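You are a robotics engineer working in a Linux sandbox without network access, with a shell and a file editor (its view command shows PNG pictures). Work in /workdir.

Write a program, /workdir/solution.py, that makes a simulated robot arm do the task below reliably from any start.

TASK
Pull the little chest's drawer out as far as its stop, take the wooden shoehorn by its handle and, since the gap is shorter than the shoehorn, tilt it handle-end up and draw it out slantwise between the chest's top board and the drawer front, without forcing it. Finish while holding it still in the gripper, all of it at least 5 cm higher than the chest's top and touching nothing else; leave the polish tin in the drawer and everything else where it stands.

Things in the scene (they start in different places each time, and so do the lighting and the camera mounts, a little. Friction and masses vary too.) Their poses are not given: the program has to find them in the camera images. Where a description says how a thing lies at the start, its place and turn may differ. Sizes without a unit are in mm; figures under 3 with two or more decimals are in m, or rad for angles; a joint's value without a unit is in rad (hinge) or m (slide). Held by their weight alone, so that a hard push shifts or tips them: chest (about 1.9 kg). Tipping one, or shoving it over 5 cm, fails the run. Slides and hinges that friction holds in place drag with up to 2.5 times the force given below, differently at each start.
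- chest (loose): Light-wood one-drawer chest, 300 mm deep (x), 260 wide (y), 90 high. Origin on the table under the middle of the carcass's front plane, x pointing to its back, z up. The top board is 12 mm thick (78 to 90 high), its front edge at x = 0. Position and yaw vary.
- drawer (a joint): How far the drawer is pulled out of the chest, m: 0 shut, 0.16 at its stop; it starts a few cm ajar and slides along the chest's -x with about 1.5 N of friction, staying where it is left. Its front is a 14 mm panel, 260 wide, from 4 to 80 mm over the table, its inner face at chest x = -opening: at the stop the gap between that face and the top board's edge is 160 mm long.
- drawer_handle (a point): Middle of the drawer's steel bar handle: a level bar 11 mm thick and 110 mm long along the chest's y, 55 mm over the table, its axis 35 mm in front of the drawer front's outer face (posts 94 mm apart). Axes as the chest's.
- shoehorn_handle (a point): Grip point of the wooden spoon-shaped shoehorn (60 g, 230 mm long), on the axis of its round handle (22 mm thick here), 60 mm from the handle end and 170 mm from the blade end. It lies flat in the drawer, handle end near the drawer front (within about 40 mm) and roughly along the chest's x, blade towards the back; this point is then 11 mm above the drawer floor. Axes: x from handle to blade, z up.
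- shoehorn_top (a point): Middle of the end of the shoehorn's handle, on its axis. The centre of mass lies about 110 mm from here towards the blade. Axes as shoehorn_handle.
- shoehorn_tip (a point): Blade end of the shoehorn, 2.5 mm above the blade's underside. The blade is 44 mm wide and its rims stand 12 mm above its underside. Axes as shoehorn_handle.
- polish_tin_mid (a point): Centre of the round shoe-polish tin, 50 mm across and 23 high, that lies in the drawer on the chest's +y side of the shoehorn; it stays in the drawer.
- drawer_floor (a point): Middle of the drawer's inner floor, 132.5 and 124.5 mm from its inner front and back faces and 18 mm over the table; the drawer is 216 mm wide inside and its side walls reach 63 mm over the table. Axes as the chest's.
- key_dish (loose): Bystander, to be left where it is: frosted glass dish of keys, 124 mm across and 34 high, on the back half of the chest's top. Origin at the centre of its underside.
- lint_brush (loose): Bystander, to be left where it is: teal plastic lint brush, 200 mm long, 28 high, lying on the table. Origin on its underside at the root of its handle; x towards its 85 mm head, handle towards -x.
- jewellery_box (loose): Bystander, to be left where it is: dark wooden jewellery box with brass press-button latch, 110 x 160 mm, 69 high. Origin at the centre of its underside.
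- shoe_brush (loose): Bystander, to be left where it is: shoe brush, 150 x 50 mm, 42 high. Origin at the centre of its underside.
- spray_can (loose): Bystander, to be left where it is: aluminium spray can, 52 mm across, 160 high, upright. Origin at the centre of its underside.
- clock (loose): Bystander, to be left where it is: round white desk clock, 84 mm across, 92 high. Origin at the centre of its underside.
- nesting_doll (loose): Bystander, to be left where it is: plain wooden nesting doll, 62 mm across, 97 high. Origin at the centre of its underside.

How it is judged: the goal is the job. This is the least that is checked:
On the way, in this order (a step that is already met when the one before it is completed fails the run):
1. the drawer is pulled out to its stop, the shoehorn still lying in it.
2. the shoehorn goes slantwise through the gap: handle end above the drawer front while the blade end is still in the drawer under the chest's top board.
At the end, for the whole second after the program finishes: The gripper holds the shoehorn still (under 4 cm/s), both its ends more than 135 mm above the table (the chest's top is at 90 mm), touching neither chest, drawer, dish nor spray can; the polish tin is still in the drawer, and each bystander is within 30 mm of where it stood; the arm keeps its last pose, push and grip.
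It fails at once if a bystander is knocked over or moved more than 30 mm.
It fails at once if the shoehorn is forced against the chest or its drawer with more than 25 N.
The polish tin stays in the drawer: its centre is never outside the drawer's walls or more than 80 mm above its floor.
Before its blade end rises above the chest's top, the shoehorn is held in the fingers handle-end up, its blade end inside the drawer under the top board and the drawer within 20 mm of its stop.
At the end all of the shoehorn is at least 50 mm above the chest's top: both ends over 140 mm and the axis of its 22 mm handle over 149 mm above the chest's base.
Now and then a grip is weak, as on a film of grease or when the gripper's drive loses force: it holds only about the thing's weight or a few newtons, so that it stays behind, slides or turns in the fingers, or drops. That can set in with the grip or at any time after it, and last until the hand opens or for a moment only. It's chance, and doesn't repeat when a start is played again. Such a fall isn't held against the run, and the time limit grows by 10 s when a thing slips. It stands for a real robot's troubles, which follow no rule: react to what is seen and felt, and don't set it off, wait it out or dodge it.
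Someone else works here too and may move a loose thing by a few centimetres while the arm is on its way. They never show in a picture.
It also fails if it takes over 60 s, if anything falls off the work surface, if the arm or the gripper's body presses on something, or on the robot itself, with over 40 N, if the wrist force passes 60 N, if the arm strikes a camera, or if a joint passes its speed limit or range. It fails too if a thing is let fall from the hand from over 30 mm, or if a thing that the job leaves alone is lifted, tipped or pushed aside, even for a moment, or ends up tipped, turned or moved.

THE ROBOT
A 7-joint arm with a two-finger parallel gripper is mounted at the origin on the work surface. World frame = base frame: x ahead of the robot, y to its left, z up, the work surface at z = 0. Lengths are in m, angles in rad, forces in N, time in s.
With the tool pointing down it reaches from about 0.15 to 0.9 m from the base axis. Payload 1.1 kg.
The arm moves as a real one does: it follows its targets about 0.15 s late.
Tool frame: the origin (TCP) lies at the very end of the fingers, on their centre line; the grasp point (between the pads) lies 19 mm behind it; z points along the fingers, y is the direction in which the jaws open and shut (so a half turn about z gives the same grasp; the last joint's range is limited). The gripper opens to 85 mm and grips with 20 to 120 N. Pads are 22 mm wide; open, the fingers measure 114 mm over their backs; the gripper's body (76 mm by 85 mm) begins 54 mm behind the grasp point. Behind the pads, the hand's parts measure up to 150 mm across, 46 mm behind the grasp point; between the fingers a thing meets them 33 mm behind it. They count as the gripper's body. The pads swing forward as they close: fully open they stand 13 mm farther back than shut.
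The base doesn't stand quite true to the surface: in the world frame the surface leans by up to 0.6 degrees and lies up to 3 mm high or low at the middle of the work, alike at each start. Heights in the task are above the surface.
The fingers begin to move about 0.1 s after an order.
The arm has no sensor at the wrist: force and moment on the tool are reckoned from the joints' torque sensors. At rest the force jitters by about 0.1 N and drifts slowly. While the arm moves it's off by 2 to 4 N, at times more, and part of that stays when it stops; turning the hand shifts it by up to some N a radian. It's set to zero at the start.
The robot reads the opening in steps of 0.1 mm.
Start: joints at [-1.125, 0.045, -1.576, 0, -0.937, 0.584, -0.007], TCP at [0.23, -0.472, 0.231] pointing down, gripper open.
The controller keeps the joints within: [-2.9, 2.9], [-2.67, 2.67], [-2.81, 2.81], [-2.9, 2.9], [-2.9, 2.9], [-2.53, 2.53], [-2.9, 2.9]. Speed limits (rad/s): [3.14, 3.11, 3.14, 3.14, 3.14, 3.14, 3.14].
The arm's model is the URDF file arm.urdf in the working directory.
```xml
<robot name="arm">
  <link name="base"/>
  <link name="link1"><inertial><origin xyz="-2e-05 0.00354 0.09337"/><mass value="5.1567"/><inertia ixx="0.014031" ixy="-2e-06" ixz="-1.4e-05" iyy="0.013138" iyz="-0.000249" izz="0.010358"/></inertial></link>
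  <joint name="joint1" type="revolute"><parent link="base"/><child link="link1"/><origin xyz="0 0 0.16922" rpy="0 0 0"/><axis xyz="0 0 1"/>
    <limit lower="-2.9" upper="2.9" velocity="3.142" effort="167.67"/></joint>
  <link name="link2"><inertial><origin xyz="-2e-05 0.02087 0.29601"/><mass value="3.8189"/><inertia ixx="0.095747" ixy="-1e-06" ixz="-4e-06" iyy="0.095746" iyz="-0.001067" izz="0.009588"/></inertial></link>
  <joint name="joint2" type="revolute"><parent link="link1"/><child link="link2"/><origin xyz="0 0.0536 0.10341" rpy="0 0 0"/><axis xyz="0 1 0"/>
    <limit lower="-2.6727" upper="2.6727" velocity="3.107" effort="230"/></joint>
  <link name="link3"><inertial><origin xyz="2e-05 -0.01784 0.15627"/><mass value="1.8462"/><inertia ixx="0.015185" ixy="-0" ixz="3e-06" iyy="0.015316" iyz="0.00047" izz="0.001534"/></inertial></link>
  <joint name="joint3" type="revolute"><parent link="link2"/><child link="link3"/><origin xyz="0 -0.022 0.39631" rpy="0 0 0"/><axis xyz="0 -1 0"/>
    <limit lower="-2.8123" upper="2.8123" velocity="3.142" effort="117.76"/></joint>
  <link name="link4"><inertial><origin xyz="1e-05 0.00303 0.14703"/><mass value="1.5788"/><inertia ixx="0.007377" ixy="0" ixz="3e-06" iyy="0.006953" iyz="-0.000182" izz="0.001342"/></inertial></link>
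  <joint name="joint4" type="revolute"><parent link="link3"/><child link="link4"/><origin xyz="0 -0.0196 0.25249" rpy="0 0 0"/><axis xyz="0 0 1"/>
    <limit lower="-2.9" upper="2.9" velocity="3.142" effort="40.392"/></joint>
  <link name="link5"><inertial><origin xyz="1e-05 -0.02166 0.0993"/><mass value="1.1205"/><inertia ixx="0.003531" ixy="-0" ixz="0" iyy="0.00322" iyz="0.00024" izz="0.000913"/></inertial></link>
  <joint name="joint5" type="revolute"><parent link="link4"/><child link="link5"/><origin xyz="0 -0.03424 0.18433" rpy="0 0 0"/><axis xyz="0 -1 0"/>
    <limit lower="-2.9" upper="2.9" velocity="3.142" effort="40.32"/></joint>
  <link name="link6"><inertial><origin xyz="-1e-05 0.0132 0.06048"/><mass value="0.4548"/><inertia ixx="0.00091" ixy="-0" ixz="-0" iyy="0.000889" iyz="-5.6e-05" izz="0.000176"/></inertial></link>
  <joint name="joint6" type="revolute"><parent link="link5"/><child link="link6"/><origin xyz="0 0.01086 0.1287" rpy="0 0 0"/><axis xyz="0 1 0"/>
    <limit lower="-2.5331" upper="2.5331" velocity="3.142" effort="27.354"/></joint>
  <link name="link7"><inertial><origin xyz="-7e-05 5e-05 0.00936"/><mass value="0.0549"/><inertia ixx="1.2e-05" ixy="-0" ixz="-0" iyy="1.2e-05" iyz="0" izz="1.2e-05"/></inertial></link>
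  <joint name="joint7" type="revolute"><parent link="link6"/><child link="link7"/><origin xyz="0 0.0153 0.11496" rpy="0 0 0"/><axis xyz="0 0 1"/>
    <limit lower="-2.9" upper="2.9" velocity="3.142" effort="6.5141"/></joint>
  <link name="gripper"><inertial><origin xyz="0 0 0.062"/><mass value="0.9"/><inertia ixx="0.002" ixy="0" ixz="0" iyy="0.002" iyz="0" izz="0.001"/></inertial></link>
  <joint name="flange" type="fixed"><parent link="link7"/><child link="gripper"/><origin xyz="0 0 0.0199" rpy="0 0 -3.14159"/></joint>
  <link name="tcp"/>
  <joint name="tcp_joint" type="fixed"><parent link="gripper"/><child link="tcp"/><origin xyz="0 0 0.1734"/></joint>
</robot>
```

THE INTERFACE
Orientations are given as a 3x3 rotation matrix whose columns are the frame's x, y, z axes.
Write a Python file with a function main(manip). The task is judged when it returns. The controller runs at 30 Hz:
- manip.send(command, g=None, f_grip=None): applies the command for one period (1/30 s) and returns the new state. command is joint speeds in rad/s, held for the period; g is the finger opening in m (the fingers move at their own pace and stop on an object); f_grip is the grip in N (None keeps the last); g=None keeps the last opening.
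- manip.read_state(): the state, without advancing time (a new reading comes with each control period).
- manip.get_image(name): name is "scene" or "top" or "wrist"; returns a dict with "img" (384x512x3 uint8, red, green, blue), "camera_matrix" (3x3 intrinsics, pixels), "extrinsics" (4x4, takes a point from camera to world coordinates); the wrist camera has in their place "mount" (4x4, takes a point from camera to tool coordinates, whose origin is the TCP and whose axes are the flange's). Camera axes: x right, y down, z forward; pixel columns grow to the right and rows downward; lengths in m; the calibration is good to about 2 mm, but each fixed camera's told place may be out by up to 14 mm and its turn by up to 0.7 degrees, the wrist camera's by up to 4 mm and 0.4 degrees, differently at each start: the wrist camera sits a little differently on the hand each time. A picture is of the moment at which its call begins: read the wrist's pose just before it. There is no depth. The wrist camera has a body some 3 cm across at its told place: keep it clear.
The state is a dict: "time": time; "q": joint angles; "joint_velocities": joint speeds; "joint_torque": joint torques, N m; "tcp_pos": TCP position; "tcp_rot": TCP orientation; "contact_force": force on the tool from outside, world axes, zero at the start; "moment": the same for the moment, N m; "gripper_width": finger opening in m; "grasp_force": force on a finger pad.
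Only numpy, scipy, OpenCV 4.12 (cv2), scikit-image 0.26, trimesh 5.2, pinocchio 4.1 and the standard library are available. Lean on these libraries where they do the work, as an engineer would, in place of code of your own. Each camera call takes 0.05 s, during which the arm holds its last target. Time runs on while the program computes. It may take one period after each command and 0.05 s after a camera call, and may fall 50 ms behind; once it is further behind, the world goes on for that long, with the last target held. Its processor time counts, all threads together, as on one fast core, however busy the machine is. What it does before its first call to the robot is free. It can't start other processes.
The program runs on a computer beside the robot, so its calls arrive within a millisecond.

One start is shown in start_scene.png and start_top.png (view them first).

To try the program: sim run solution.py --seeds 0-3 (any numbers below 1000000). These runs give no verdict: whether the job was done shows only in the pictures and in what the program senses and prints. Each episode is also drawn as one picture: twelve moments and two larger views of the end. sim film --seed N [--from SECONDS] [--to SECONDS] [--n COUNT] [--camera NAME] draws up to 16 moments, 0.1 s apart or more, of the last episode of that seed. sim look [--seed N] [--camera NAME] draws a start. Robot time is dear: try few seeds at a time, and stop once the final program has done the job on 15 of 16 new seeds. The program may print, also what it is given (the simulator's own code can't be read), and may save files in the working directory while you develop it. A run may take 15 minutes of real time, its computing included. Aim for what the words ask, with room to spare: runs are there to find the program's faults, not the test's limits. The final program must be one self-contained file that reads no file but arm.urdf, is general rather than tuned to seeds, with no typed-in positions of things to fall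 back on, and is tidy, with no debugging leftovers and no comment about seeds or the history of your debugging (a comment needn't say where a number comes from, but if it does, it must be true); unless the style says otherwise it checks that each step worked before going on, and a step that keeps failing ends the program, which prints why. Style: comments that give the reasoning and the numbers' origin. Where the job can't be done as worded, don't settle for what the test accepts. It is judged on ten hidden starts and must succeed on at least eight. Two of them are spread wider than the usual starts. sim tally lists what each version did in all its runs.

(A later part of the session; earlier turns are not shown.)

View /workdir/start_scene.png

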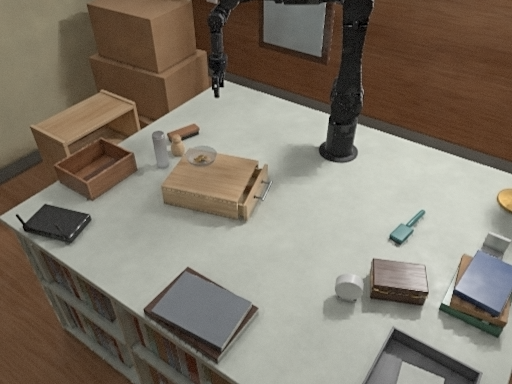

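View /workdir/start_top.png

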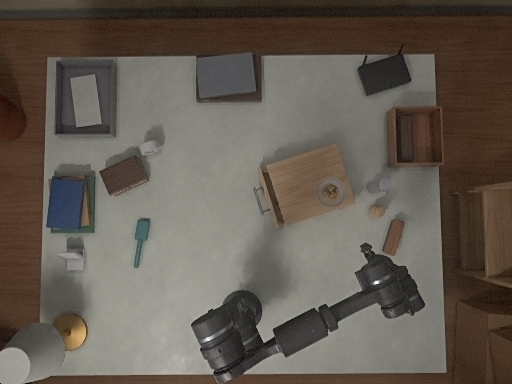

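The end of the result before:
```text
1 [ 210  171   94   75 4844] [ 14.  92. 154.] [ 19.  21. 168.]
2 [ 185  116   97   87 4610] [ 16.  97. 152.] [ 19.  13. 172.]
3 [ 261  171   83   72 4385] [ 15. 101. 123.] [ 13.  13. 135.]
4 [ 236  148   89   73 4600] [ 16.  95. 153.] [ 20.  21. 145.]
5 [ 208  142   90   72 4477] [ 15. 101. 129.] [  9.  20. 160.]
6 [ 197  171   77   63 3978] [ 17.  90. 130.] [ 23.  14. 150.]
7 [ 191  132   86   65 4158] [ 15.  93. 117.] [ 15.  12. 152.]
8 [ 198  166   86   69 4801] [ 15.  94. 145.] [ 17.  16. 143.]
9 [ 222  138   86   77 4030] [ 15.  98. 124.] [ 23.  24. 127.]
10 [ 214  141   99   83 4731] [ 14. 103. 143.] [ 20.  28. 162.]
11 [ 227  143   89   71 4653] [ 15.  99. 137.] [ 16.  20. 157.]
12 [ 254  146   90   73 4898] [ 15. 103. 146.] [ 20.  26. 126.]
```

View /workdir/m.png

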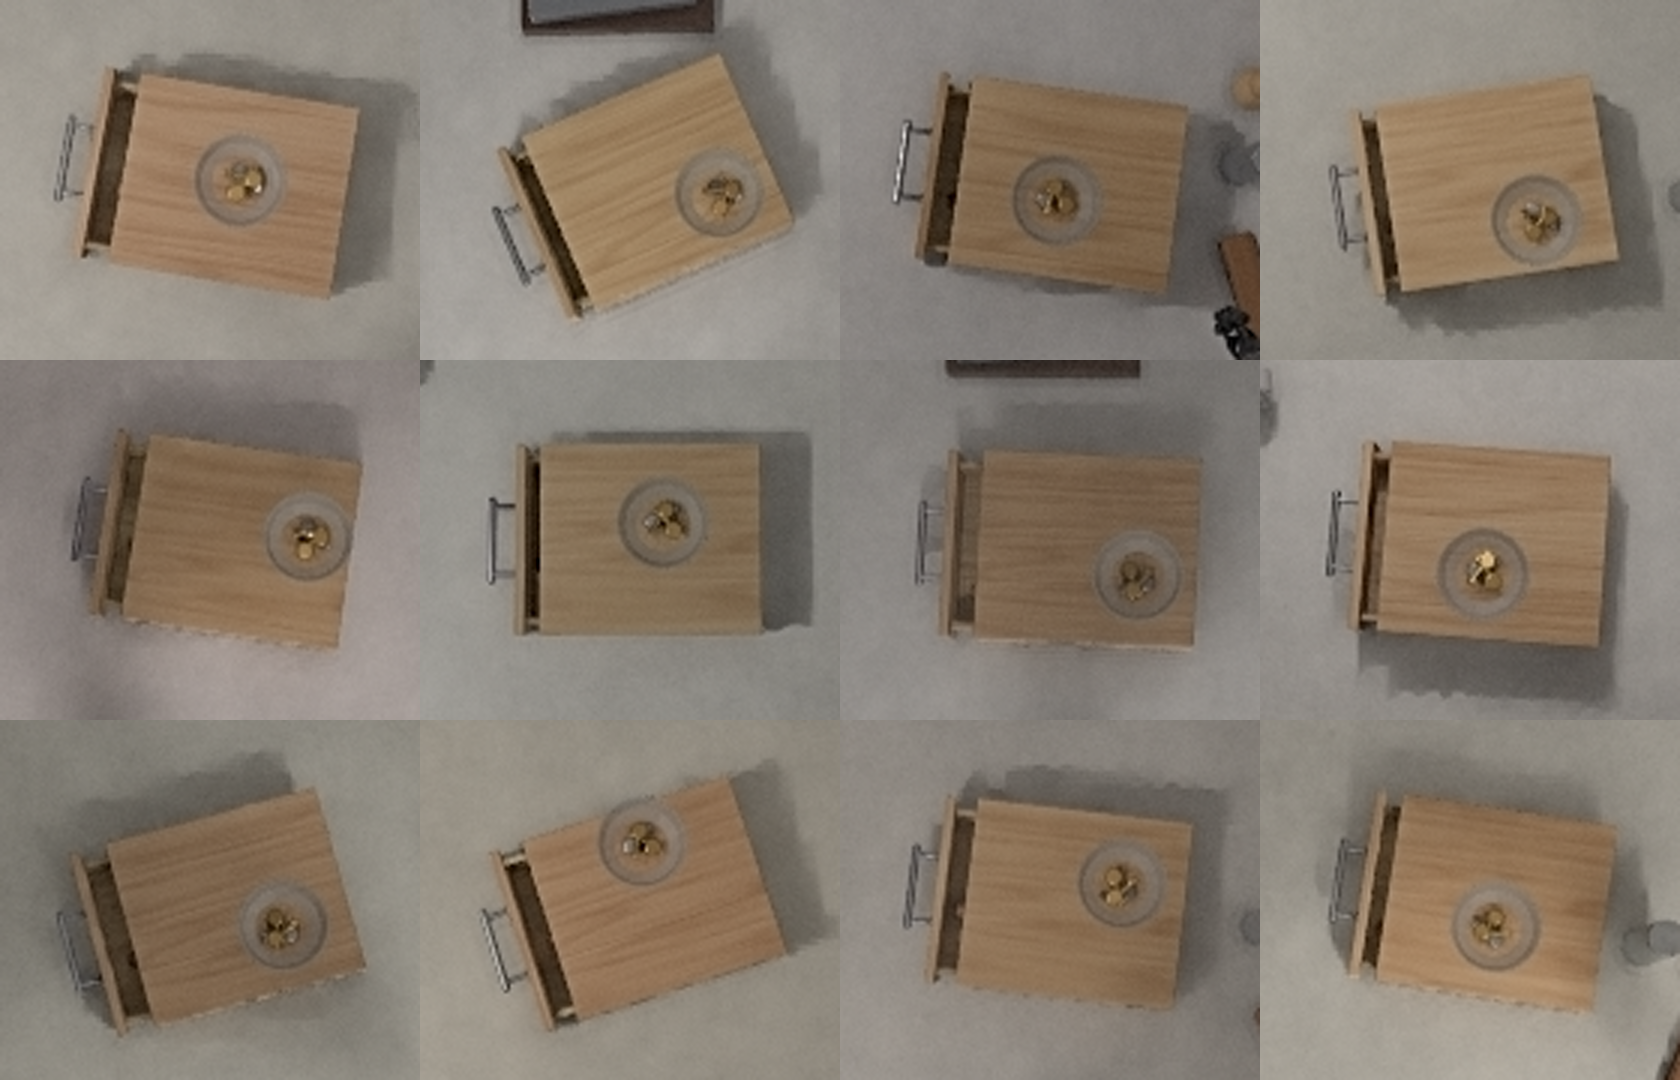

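```bash
cd /workdir; cat > dev/base.py <<'E'
import numpy as np, cv2, pinocchio as pin
from scipy.spatial.transform import Rotation as Rot
cv2.setNumThreads(1)
DT=1/30
Q_MAX=np.array([2.9,2.67,2.81,2.9,2.9,2.53,2.9])-0.05
def pose(R,p):
    T=np.eye(4);T[:3,:3]=R;T[:3,3]=p;return T
def rz(a): return Rot.from_euler('z',a).as_matrix()
def ry(a): return Rot.from_euler('y',a).as_matrix()
def down(yaw): return rz(yaw)@np.diag([1.,-1,-1])
class Arm:
    def __init__(s,m):
        s.model=pin.buildModelFromUrdf('arm.urdf');s.data=s.model.createData();s.tcp=s.model.getFrameId('tcp')
        s.m=m;s.state=m.read_state();s.q=s.state['q'].copy();s.rest=s.q.copy()
    def fk(s,q):
        pin.framesForwardKinematics(s.model,s.data,q);return s.data.oMf[s.tcp].homogeneous.copy()
    def ik(s,T,q):
        q=q.copy()
        for i in range(4):
            C=s.fk(q);e=np.r_[T[:3,3]-C[:3,3],pin.log3(T[:3,:3]@C[:3,:3].T)]
            J=pin.computeFrameJacobian(s.model,s.data,q,s.tcp,pin.LOCAL_WORLD_ALIGNED)
            Ji=J.T@np.linalg.inv(J@J.T+1e-5*np.eye(6))
            q+=Ji@e
        return np.clip(q,-Q_MAX,Q_MAX)
    def step(s,q,**k):
        v=(q-s.q)/DT; v/=max(1,np.abs(v).max()/2.4)
        s.q=s.q+v*DT; s.state=s.m.send(v,**k)
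    def wait(s,t,**k):
        for i in range(round(t/DT)): s.step(s.q,**k)
    def move(s,T,t,log=None,**k):
        A=s.fk(s.q);w=pin.log3(T[:3,:3]@A[:3,:3].T);n=round(t/DT)
        for i in range(1,n+1):
            u=i/n;u=u**3*(10-15*u+6*u*u)
            s.step(s.ik(pose(pin.exp3(w*u)@A[:3,:3],A[:3,3]+u*(T[:3,3]-A[:3,3])),s.q),**k)
    def look(s,name='wrist'):
        st=s.m.read_state();d=s.m.get_image(name);d['state']=st
        if name=='wrist': d['tool']=pose(st['tcp_rot'],st['tcp_pos']);d['extrinsics']=d['tool']@d['mount']
        return d
def coarse(d):
    h=cv2.cvtColor(cv2.GaussianBlur(d['img'],(0,0),0.8),cv2.COLOR_RGB2HSV)
    m=((h[...,0]>=9)&(h[...,0]<=24)&(h[...,1]>65)&(h[...,2]>85)).astype(np.uint8)
    m=cv2.morphologyEx(m,cv2.MORPH_CLOSE,np.ones((11,11)))
    n,l,st,c=cv2.connectedComponentsWithStats(m);k=1+np.argmax(st[1:,4])
    v,u=np.nonzero(l==k);E=d['extrinsics']
    r=(E[:3,:3]@np.linalg.inv(d['camera_matrix'])@np.c_[u,v,u*0+1].T).T
    P=E[:3,3]+r*((0.085-E[2,3])/r[:,2:])
    c,(a,b),t=cv2.minAreaRect(P[:,:2].astype(np.float32));t=np.radians(t)+(np.pi/2 if b>a else 0)
    if np.sin(t)>0:t-=np.pi
    x=np.array([np.cos(t),np.sin(t)]);L=max(a,b)
    return np.r_[np.array(c)+x*(L/2-0.3),0],t,L-.314
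E
cat > dev/p2.py <<'E'
import sys;sys.path.insert(0,'dev')
from base import *
import pickle,time
np.set_printoptions(precision=4,suppress=True)
def main(m):
    a=Arm(m);V=[a.look('top'),a.look('scene'),a.look()]
    p,yaw,o=coarse(V[0]);print(p,yaw,o);C=pose(rz(yaw),p)
    T=a.fk(a.q);T[2,3]=.31;a.move(T,.6)
    for (x,y,z,ty,t) in [(-o-.03,0,.31,np.pi/2,1.8),(-o-.049,0,.13,np.pi/2,1.),(-.1,0,.27,0,1.6)]:
        a.move(C@pose(down(ty),[x,y,z]),t)
        for i in range(6):
            a.wait(.1);print(round(a.state['time'],2),(a.state['tcp_pos']-a.fk(a.q)[:3,3])*1000,a.state['contact_force'])
        print(a.q)
        V.append(a.look())
        if z==.31:
            for i in range(8):
                a.wait(.1,g=.028);print(a.state['gripper_width'],a.state['grasp_force'])
    pickle.dump(V,open(f'dev/v_{int(p[0]*1000)}.pkl','wb'))
E
sim run dev/p2.py --seeds 0-1; ls dev
```

```text
seed 0: ran (9.2 s)
  peaks (forces smoothed over 0.04 s; joint_speed as a share of its limit): {'wrist_N': 6.66, 'joint_speed': 0.76}
  printed:
    [0.6217 0.8763 0.    ] -0.01149486905505448 0.6371467218399047
    2.65 [ 34.7627 -37.1379  12.508 ] [-12.1731  -6.5057  -1.3656]
    2.75 [ 5.1863 -8.6574 -3.5929] [-10.8255 -10.9948  -1.919 ]
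    2.85 [-0.3282 -3.7061 -3.1416] [ -9.0769 -13.5252  -1.7537]
    2.95 [-0.1184 -1.9746  1.5657] [ -7.142  -11.9631   0.957 ]
    3.05 [-0.0575 -1.4568  2.7665] [ -6.2349 -11.8048  -2.1678]
    3.15 [-0.0524 -1.0976  3.3644] [ -7.1054 -13.3249  -2.443 ]
    [ 1.4808  0.7827 -0.4527  0.0001 -0.6014  1.3048  0.147 ]
    0.085407 0.0
    0.073206 0.0
    0.059094 0.0
    0.043953 0.0
    0.028959 0.0
    0.02793 0.0
    0.02793 0.0
    0.02793 0.0
    5.1 [ 1.376  -2.5066 -0.897 ] [ -8.4744 -13.7622  -1.0419]
    5.2 [ 0.9518 -0.1533  1.2475] [ -8.2003 -14.4465  -0.0465]
    5.3 [0.931  0.4357 1.8744] [ -6.873  -14.0145  -0.6639]
    5.4 [0.936  0.4635 1.873 ] [ -6.9644 -13.9538  -0.8054]
    5.5 [0.6171 0.487  1.8777] [ -6.8668 -14.3388  -1.2147]
    5.6 [0.285  0.4682 1.8563] [ -7.2911 -14.1298  -0.9797]
    [ 1.6391  1.0045 -0.5432  0.     -0.4825  1.1113  0.0798]
    7.35 [10.4926  7.0877 -7.1407] [-7.4797 -5.5749  2.4126]
    7.45 [6.7672 1.182  5.6461] [-7.9891 -5.1257 -1.3374]
    7.55 [ 4.1305 -0.2521  3.5243] [-8.877  -1.7073 -0.7163]
    7.65 [ 2.0566  0.0077 -0.0461] [-7.9613 -3.0345 -0.9994]
    7.75 [ 1.0061  0.3499 -0.6605] [-7.9108 -2.3063 -1.7083]
    7.85 [ 0.5287  0.4397 -0.1072] [-7.6866 -2.6675 -0.5397]
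    [ 0.9939  1.1734  0.0469  0.0229 -0.0504  1.7573  0.8937]
seed 1: ran (9.2 s)
  peaks (forces smoothed over 0.04 s; joint_speed as a share of its limit): {'wrist_N': 1.26, 'joint_speed': 0.58}
  printed:
    [0.5882 0.1527 0.    ] -1.1805495836964583 0.026471714735031127
    2.65 [-2.445  -1.8145  1.4379] [1.7662 8.3831 0.3437]
    2.75 [-1.2222 -1.1576  1.5832] [ 1.5342  8.6178 -1.455 ]
    2.85 [-0.579  -0.973   1.5258] [ 1.0203  8.8494 -0.5479]
    2.95 [-0.1755 -0.7895  1.2997] [-0.1029  8.5644 -0.394 ]
    3.05 [ 0.0218 -0.4965  1.0423] [1.2782 8.6927 0.3683]
    3.15 [ 0.1127 -0.2004  0.8648] [ 1.1676  9.4179 -0.0086]
    [ 0.3405  0.2026 -1.2524  0.     -0.9235  0.763  -0.0498]
    0.085407 0.0
    0.073206 0.0
    0.059094 0.0
    0.043953 0.0
    0.028959 0.0
    0.02793 0.0
    0.02793 0.0
    0.02793 0.0
    5.1 [ 0.3047 -0.0068  2.4744] [2.5707 9.2534 0.5357]
    5.2 [1.0459 0.3492 1.998 ] [2.3603 9.5924 1.6975]
    5.3 [1.1528 0.4041 1.8273] [1.9426 9.7848 1.5124]
    5.4 [0.9614 0.3118 1.5237] [2.1582 9.0814 2.185 ]
    5.5 [0.7946 0.2445 1.3273] [1.5548 8.3952 1.5972]
    5.6 [0.7175 0.2046 1.2393] [1.016  8.8424 1.532 ]
    [ 0.372   0.2903 -1.5172 -0.     -0.8136  0.5205 -0.0183]
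    7.35 [ 0.4507  0.2602 -5.068 ] [ 0.1903 -0.1625  0.0404]
    7.45 [ 0.3868  0.2295 -2.7958] [-1.5847  1.6461 -0.9192]
    7.55 [ 0.407   0.2735 -1.1368] [-0.6375  1.0134 -0.1111]
    7.65 [ 0.4144  0.2475 -0.1648] [ 1.1932  0.3015 -0.2289]
    7.75 [0.3698 0.2339 0.2631] [1.7557 0.4442 0.8245]
    7.85 [0.3469 0.2207 0.4951] [1.3938 0.9302 0.8284]
    [ 0.4127  0.2098 -1.324   0.     -0.9044  0.7034  1.5933]
seed 0 drawn, picture: /workdir/pics/film_3_0.png
seed 1 drawn, picture: /workdir/pics/film_3_1.png
2 run
base.py
c.py
p2.py
probe.pkl
probe.py
v_588.pkl
v_621.pkl
```

```bash
cd /workdir; python3 -c "
import pickle,cv2,numpy as np
V=pickle.load(open('dev/v_588.pkl','rb'))
ims=[cv2.resize(v['img'][...,::-1],None,fx=1.8,fy=1.8,interpolation=cv2.INTER_CUBIC) for v in V[2:]]
cv2.imwrite('m.png',np.vstack([np.hstack(ims[:2]),np.hstack(ims[2:])]))
for v in V[2:]: print(v['mount'],v['camera_matrix'])
"
```

View /workdir/m.png

```text
[[-5.52926967e-04 -9.64278160e-01 -2.64891154e-01  6.67781319e-02]
 [ 9.99999838e-01 -5.69157379e-04 -1.54812514e-05 -9.90263366e-03]
 [-1.35836523e-04 -2.64891120e-01  9.64278319e-01 -1.42791315e-01]
 [ 0.00000000e+00  0.00000000e+00  0.00000000e+00  1.00000000e+00]] [[349.23780953   0.         250.52675897]
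 [  0.         349.23780953 186.90039495]
 [  0.           0.           1.        ]]
[[-5.52926967e-04 -9.64278160e-01 -2.64891154e-01  6.67781319e-02]
 [ 9.99999838e-01 -5.69157379e-04 -1.54812514e-05 -9.90263366e-03]
 [-1.35836523e-04 -2.64891120e-01  9.64278319e-01 -1.42791315e-01]
 [ 0.00000000e+00  0.00000000e+00  0.00000000e+00  1.00000000e+00]] [[349.23780953   0.         250.52675897]
 [  0.         349.23780953 186.90039495]
 [  0.           0.           1.        ]]
[[-5.52926967e-04 -9.64278160e-01 -2.64891154e-01  6.67781319e-02]
 [ 9.99999838e-01 -5.69157379e-04 -1.54812514e-05 -9.90263366e-03]
 [-1.35836523e-04 -2.64891120e-01  9.64278319e-01 -1.42791315e-01]
 [ 0.00000000e+00  0.00000000e+00  0.00000000e+00  1.00000000e+00]] [[349.23780953   0.         250.52675897]
 [  0.         349.23780953 186.90039495]
 [  0.           0.           1.        ]]
[[-5.52926967e-04 -9.64278160e-01 -2.64891154e-01  6.67781319e-02]
 [ 9.99999838e-01 -5.69157379e-04 -1.54812514e-05 -9.90263366e-03]
 [-1.35836523e-04 -2.64891120e-01  9.64278319e-01 -1.42791315e-01]
 [ 0.00000000e+00  0.00000000e+00  0.00000000e+00  1.00000000e+00]] [[349.23780953   0.         250.52675897]
 [  0.         349.23780953 186.90039495]
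 [  0.           0.           1.        ]]
```

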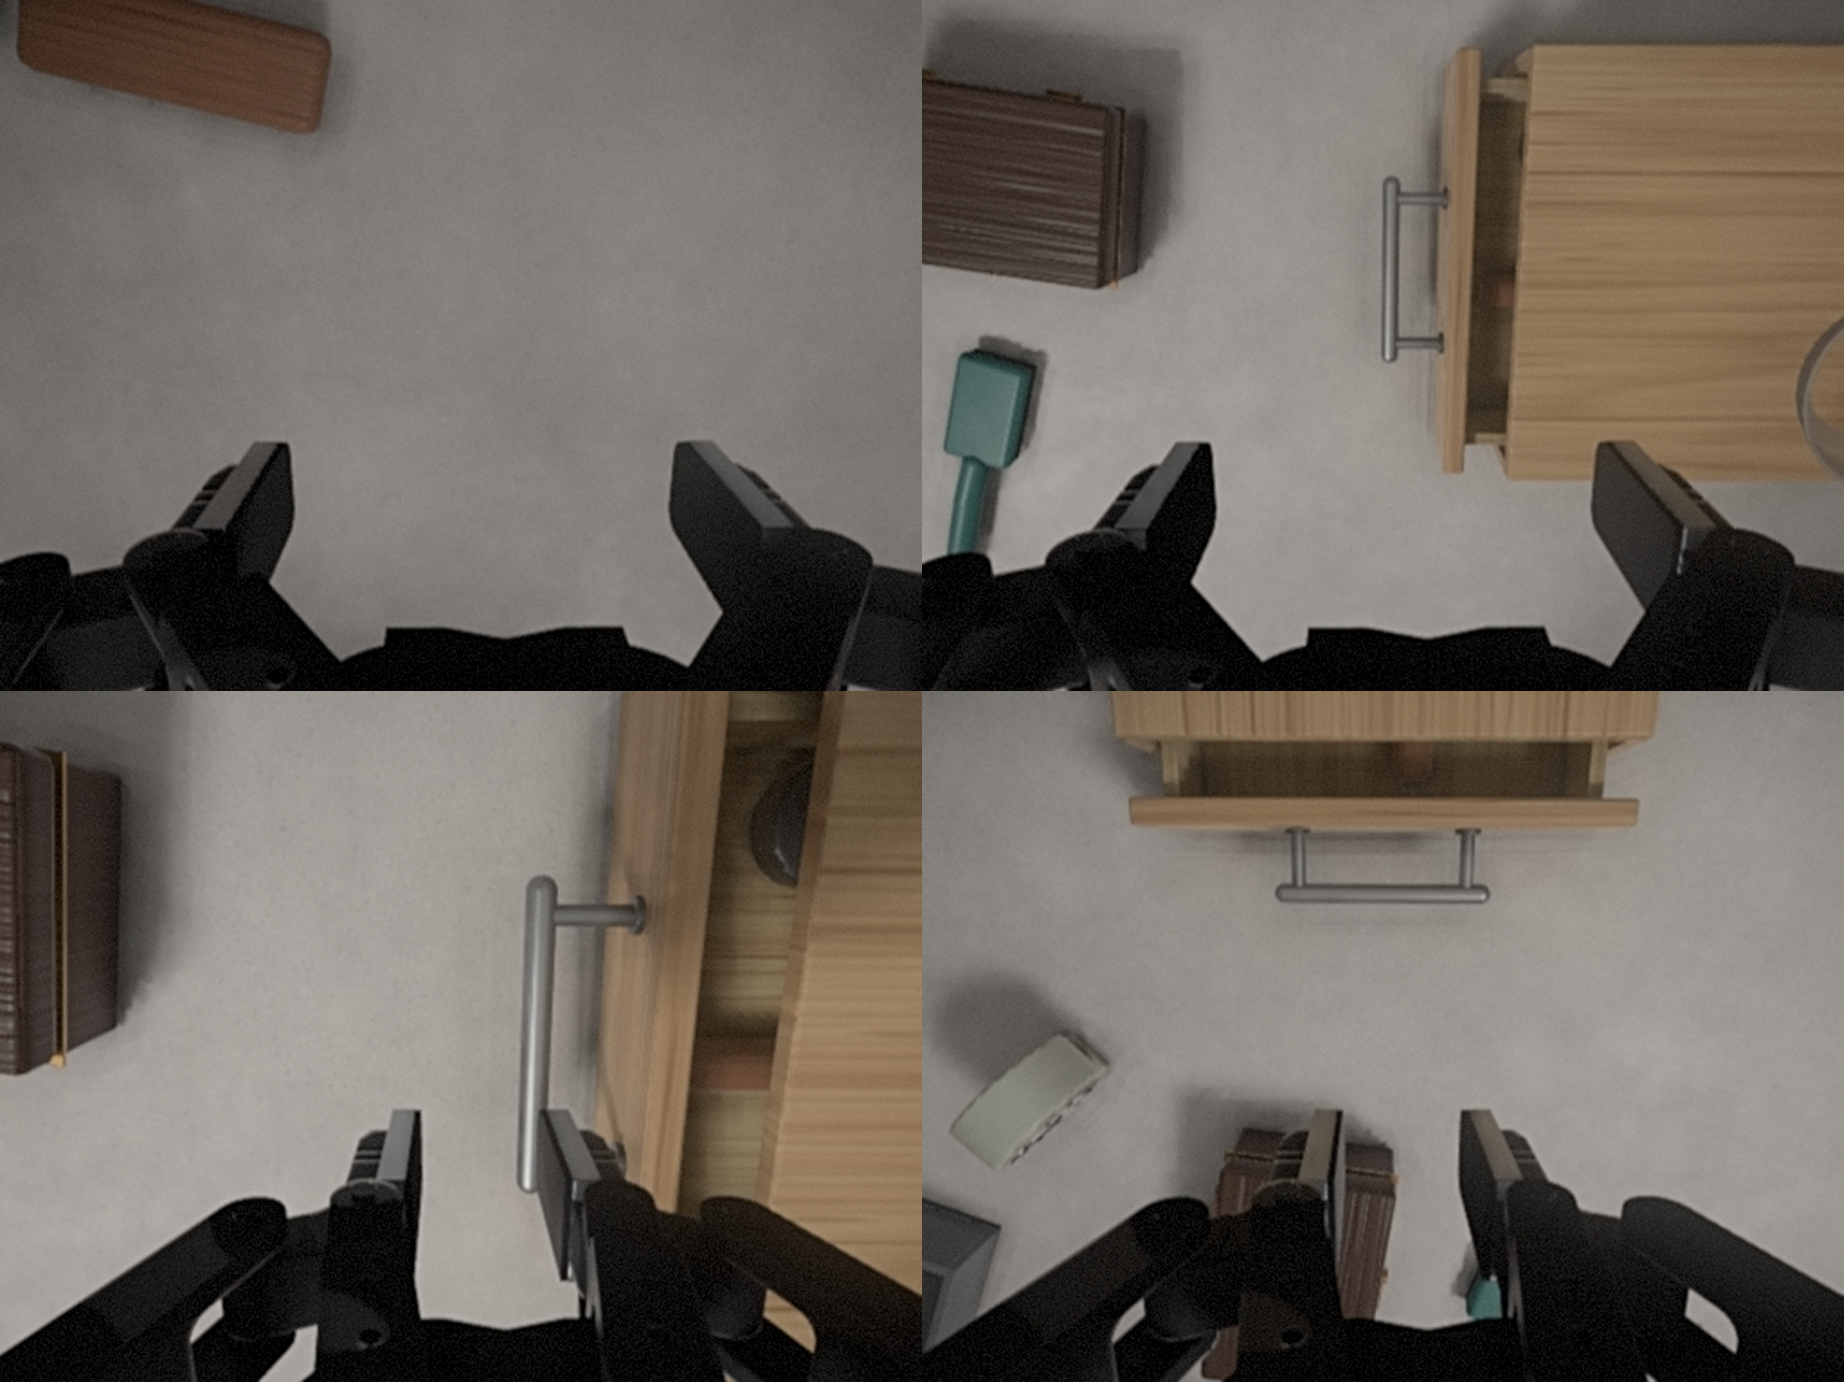

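```bash
cd /workdir; cat > dev/f.py <<'E'
import pickle,cv2,numpy as np
A=pickle.load(open('dev/v_588.pkl','rb'));B=pickle.load(open('dev/v_621.pkl','rb'))
out=[]
for v,w,zt in [(A[2],.0854,-.013),(B[2],.0854,-.013),(A[4],.028,-.001)]:
    im=cv2.resize((255*(v['img'][...,::-1]/255)**.6).astype(np.uint8),None,fx=4,fy=4,interpolation=cv2.INTER_CUBIC)
    M=np.linalg.inv(v['mount']);K=v['camera_matrix']
    for s in(-1,1):
      for x in(-.011,.011):
        for z in (zt,zt-.0375):
            p=K@(M@[x,s*w/2,z,1])[:3];p=p[:2]/p[2];print(p.round(1),end='')
            cv2.circle(im,tuple(((p+.5)*4).astype(int)),3,(0,0,255),-1)
    print()
    out.append(im[880:1480,300:1900])
cv2.imwrite('m.png',np.vstack(out))
E
python3 dev/f.py
```

View /workdir/m.png

```text
[172.  284.3][146.1 348. ][168.7 235.4][140.2 285.7][376.6 284.2][418.2 347.9][381.8 235.3][427.6 285.5]
[172.  284.3][146.1 348.1][168.7 235.4][140.2 285.7][376.6 284.2][418.3 347.9][381.9 235.3][427.6 285.5]
[241.5 270. ][238.8 323.5][241.1 224.3][238.2 266.1][303.6 270. ][319.5 323.4][305.7 224.3][323.  266.1]
```

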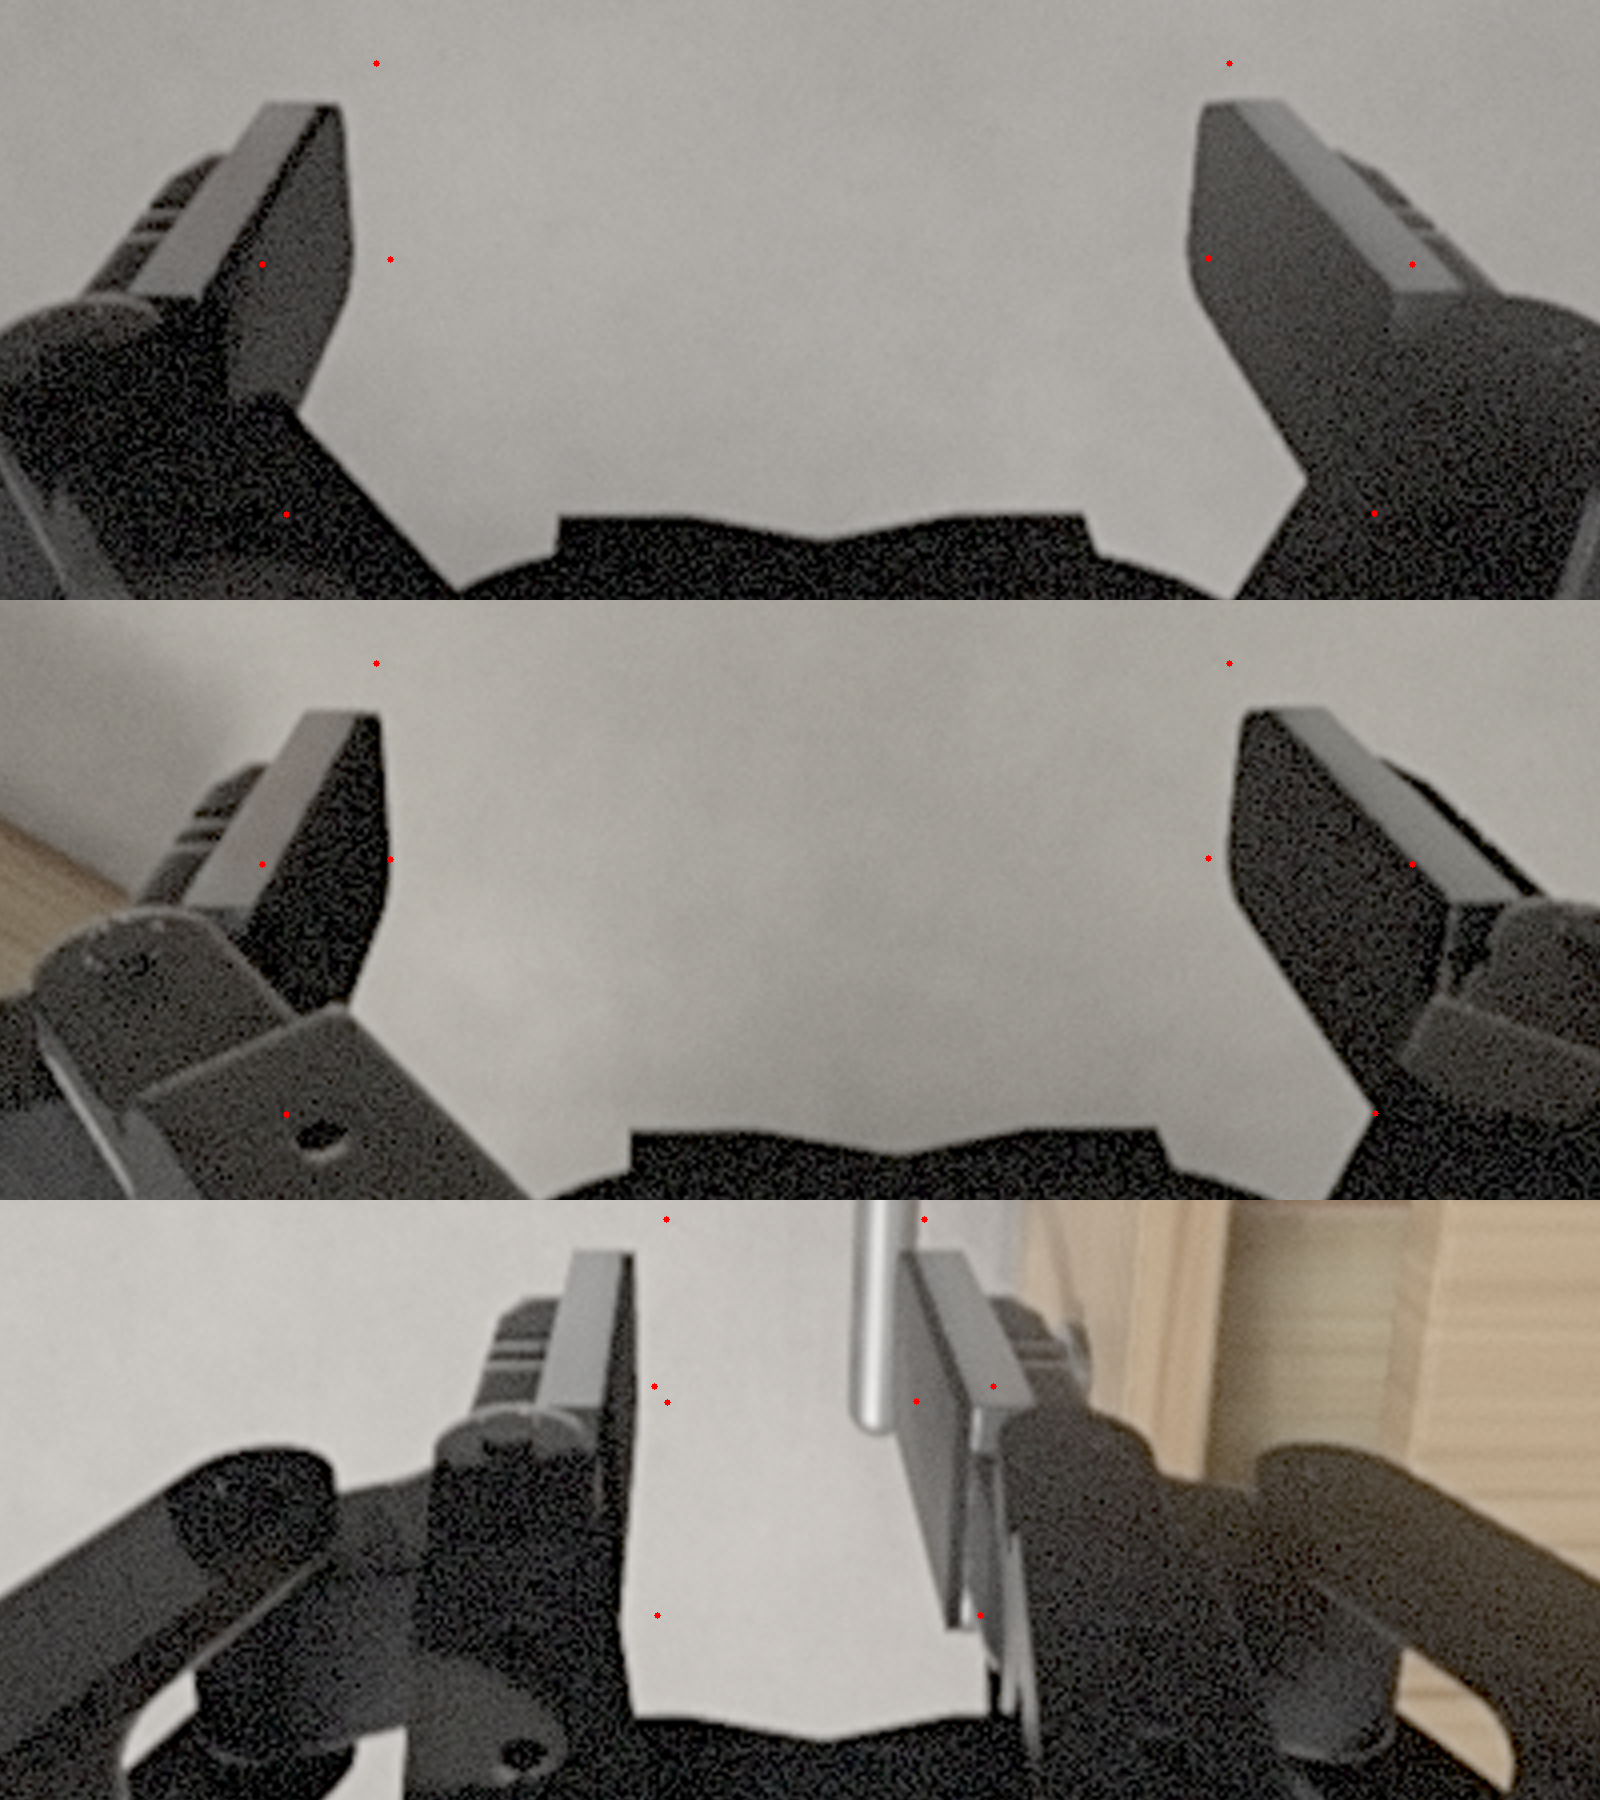

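```bash
cd /workdir; cat > dev/vis.py <<'E'
import numpy as np, cv2
from scipy.optimize import least_squares
from base import pose,rz,ry,down
def apply(T,p): return np.asarray(p)@T[:3,:3].T+T[:3,3]
class View:
    def __init__(s,d,mount=None):
        s.img=d['img'].astype(np.float32);s.K=d['camera_matrix'];s.tool=d.get('tool')
        s.T=d['extrinsics'] if s.tool is None else s.tool@(d['mount'] if mount is None else mount)
        s.width=d['state']['gripper_width']
        sm=cv2.GaussianBlur(s.img,(0,0),.8)
        s.red=sm[...,0]; s.tint=(sm[...,0]-sm[...,2])/(sm[...,0]+5)
    def project(s,p):
        c=(np.asarray(p)-s.T[:3,3])@s.T[:3,:3]@s.K.T
        return c[...,:2]/np.maximum(c[...,2:],1e-3)
    def sample(s,ch,uv):
        f=uv.reshape(-1,uv.shape[-2],2).astype(np.float32)
        r=cv2.remap(ch,f,None,cv2.INTER_LINEAR,borderMode=cv2.BORDER_REPLICATE)
        return r.reshape(uv.shape[:-1]+ch.shape[2:])
    def clear(s,uv):
        u,v=uv[...,0],uv[...,1];ok=(u>2)&(u<509)&(v>2)&(v<381)
        if s.tool is not None:
            ok&=(v<215)|((v<325)&(u>190)&(u<360)&(s.width>.08))
        return ok
def fit_edges(view,model,x0,sigma,radii,piece=24):
    x=np.array(x0,float)
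    for r in radii:
        A,B,inw,ch=model(x)
        idx=[];ts=[];pts=[];nrm=[];tried=np.zeros(len(A))
        off=np.arange(-r-1,r+1.01,.5)
        for i in range(len(A)):
            n=max(1,int(np.linalg.norm(view.project(A[i])-view.project(B[i]))/piece));n=min(n,14)
            t=(np.arange(n)[:,None]+np.linspace(.1,.9,9))/n
            P=A[i]+t[...,None]*(B[i]-A[i]);uv=view.project(P)
            d=uv[:,-1]-uv[:,0];N=np.c_[-d[:,1],d[:,0]];N/=np.linalg.norm(N,axis=1,keepdims=True)
            N*=np.sign(np.sum(N*(view.project(P[:,4]+1e-3*inw[i])-uv[:,4]),1))[:,None]
            G=uv[:,:,None]+off[:,None]*N[:,None,None]
            prof=view.sample(ch[i][0],G).mean(1);g=(prof[:,2:]-prof[:,:-2])/ch[i][1]
            vis=view.clear(uv).all(1);tried[i]=vis.sum()
            k=np.argmax(g[:,1:-1]*np.exp(-.5*(off[2:-2]/(1.2*r))**2),1)+1
            for j in np.nonzero(vis)[0]:
                a,b,c=g[j,k[j]-1:k[j]+2]
                if b>1:
                    o=off[k[j]+1]+.5*np.clip(.5*(a-c)/min(a-2*b+c,-1e-6),-1,1)
                    idx.append(i);ts.append(t[j,4]);pts.append(uv[j,4]+o*N[j]);nrm.append(N[j])
        if len(idx)<3: return x,np.zeros(len(A)),tried,None
        idx,ts,pts,nrm=map(np.array,(idx,ts,pts,nrm))
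        def res(x):
            A,B=model(x)[:2]
            return np.sum((view.project(A[idx]+ts[:,None]*(B-A)[idx])-pts)*nrm,1)
        x=least_squares(lambda x:np.r_[res(x),.3*(x-x0)/sigma],x,loss='soft_l1' if r>6 else 'cauchy',f_scale=.7,x_scale=sigma,max_nfev=15).x
    e=res(x)
    return x,np.bincount(idx[np.abs(e)<1.2],minlength=len(A)),tried,(pts,e)
def calibrate(d):
    v=View(d);v.T=d['mount'];v.clear=lambda uv:np.ones(uv.shape[:-1],bool)
    dark=(-np.log(v.red+10),.04);h=v.width/2;z=-.013
    A=[];B=[];I=[]
    for s in(-1,1):
        A+=[[.007,s*h,z],[.011,s*(h+.001),z],[-.011,s*h,z-.005]];B+=[[-.007,s*h,z],[.011,s*(h+.006),z],[-.011,s*h,z-.018]];I+=[[0,s,0],[-1,0,0],[0,s,0]]
    A,B,I=map(np.array,(A,B,I))
    x,good,tried,dbg=fit_edges(v,lambda x:(A-x,B-x,I,[dark]*6),np.zeros(3),np.full(3,.004),(18,6,3),piece=10)
    M=d['mount'].copy();M[:3,3]+=x
    print('cal',x*1000,good,tried,dbg[1].round(1))
    return M
def frame(c): return pose(rz(c[3]),c[:3])
def match_chest(view,centre,half,yaws,opening,cell):
    n=int(half/cell);g=np.arange(-n,n+1)*cell;X,Y=np.meshgrid(g,g)
    tx=np.arange(-int(.26/cell),int(.34/cell))*cell;ty=np.arange(-int(.16/cell),int(.16/cell)+1)*cell
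    TX,TY=np.meshgrid(tx,ty);f=-opening-.014
    box=lambda m:(TX>f-m)&(TX<.3+m)&(np.abs(TY)<.13+m)
    t=np.where(box(0),1.,0)*(~box(-.03)*.8+.2)-(box(.03)&~box(0))
    t[(TX>-opening)&(TX<0)&box(0)]=0
    t=t.astype(np.float32)
    best=(-1e9,)
    for yaw in yaws:
        F=pose(rz(yaw),[*centre,0])
        gx=np.arange(len(tx)+2*n)*cell+tx[0]-n*cell;gy=np.arange(len(ty)+2*n)*cell+ty[0]-n*cell
        X,Y=np.meshgrid(gx,gy);uv=view.project(apply(F,np.dstack([X,Y,X*0+.085])))
        w=np.clip((view.sample(view.tint,uv)-.23)/.06,-1,1)*view.clear(uv)
        s=cv2.matchTemplate(w.astype(np.float32),t,cv2.TM_CCORR)/np.abs(t).sum()
        _,m,_,(i,j)=cv2.minMaxLoc(s)
        if m>best[0]:best=(m,np.r_[apply(F,[(i-n)*cell,(j-n)*cell,0]),yaw,opening])
    return best
def chest_edges(view):
    tint=(view.tint,.02);red=(np.log(view.red+10),.025)
    def make(c0):
        cam=apply(np.linalg.inv(frame(c0)),view.T[:3,3]);o=c0[4]
        A=[];B=[];I=[];ch=[];mv=[]
        def add(a,b,i,c,m):A.append(a);B.append(b);I.append(i);ch.append(c);mv.append([m,0,0])
        for s in(-1,1):
            z=.09 if s*cam[1]<.13 else 0
            add([.005,s*.13,z],[.25,s*.13,z],[0,-s,0],tint,0)
        z=.09 if cam[0]>0 else .078
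        add([0,-.1,z],[0,.1,z],[1,0,0],red,0)
        z=.08 if cam[0]>-o-.014 else .004
        add([-.014,-.125,z],[-.014,.125,z],[1,0,0],tint,-1)
        for s in(-1,1):
            z=.08 if s*cam[1]<.13 else .004
            add([-.012,s*.13,z],[-.002,s*.13,z],[0,-s,0],tint,-1)
        A,B,I,mv=map(np.array,(A,B,I,mv))
        def model(c):
            F=frame(c);return apply(F,A+mv*c[4]),apply(F,B+mv*c[4]),I@F[:3,:3].T,ch
        return model
    return make
def draw(view,model,x,dbg,f=2):
    im=cv2.resize(view.img[...,::-1].astype(np.uint8),None,fx=f,fy=f,interpolation=cv2.INTER_CUBIC)
    A,B=model(x)[:2];P=lambda p:tuple((((p+.5)*f-.5)*16).astype(int))
    for a,b in zip(view.project(A),view.project(B)):cv2.line(im,P(a),P(b),(255,0,0),1,cv2.LINE_AA,4)
    if dbg:
      for p,e in zip(*dbg):cv2.circle(im,P(p),40,(0,255,0) if abs(e)<1.2 else (0,0,255),-1,cv2.LINE_AA,4)
    return im
E
cat > dev/t1.py <<'E'
import sys;sys.path.insert(0,'dev')
from vis import *
import pickle,time
np.set_printoptions(precision=4,suppress=True,linewidth=150)
B=pickle.load(open('dev/v_621.pkl','rb'));calibrate(B[2])
A=pickle.load(open('dev/v_588.pkl','rb'));M=calibrate(A[2]);calibrate(A[3])
t=time.time();m,c=match_chest(View(A[0]),(.5,0),.35,np.radians(np.arange(-180,0,5)),.03,.008);print(m,c,time.time()-t)
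out=[]
v=View(A[3],M);t=time.time();m,c=match_chest(v,c[:2],.08,c[3]+np.radians(np.arange(-15,16,2.5)),.03,.004);print(m,c,time.time()-t)
for d in A[3:]:
    v=View(d,M);t=time.time();model=chest_edges(v)(c)
    c,good,tried,dbg=fit_edges(v,model,c,np.array([.02,.02,.003,.1,.02]),(14,6,3));print(c,good,tried,np.median(abs(dbg[1])),time.time()-t)
    out.append(draw(v,model,c,dbg))
cv2.imwrite('m.png',np.vstack([np.hstack(out[:2]),np.hstack([out[2]]*2)]))
E
python3 dev/t1.py
```

View /workdir/m.png

```text
cal [ 0.9405 -0.6941  3.2253] [3 0 2 3 0 2] [3. 1. 2. 3. 1. 2.] [-0.3 -0.1 -0.3  0.4  0.5  0.1  0.2  0.1 -0.2 -0.2]
cal [0.7351 3.1782 2.3146] [3 0 2 3 0 2] [3. 1. 2. 3. 1. 2.] [-0.1 -0.1 -0.2  0.2  0.2  0.2  0.1 -0.  -0.1 -0.1]
cal [0.5909 3.2798 2.4752] [3 0 2 3 0 2] [3. 1. 2. 3. 1. 2.] [-0.1 -0.3 -0.1  0.3  0.3  0.2  0.1  0.  -0.2 -0.2]
0.8681149482727051 [ 0.5827  0.1445  0.     -1.1345  0.03  ] 0.038168907165527344
0.4043341875076294 [ 0.5947  0.1365  0.     -1.1781  0.03  ] 0.024493694305419922
[ 0.5983  0.1315 -0.0055 -1.1811  0.0264] [1 6 7 4 1 1] [1. 6. 7. 8. 1. 1.] 0.12487827455882802 0.01547694206237793
[ 0.5985  0.1309 -0.0055 -1.1891  0.0267] [0 0 4 7 0 0] [0. 0. 6. 7. 0. 0.] 0.215384812187287 0.014098167419433594
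[ 0.5987  0.1326 -0.0085 -1.1865  0.0239] [0 0 9 7 1 1] [0. 0. 9. 9. 1. 1.] 0.34824917324782795 0.015147924423217773
```

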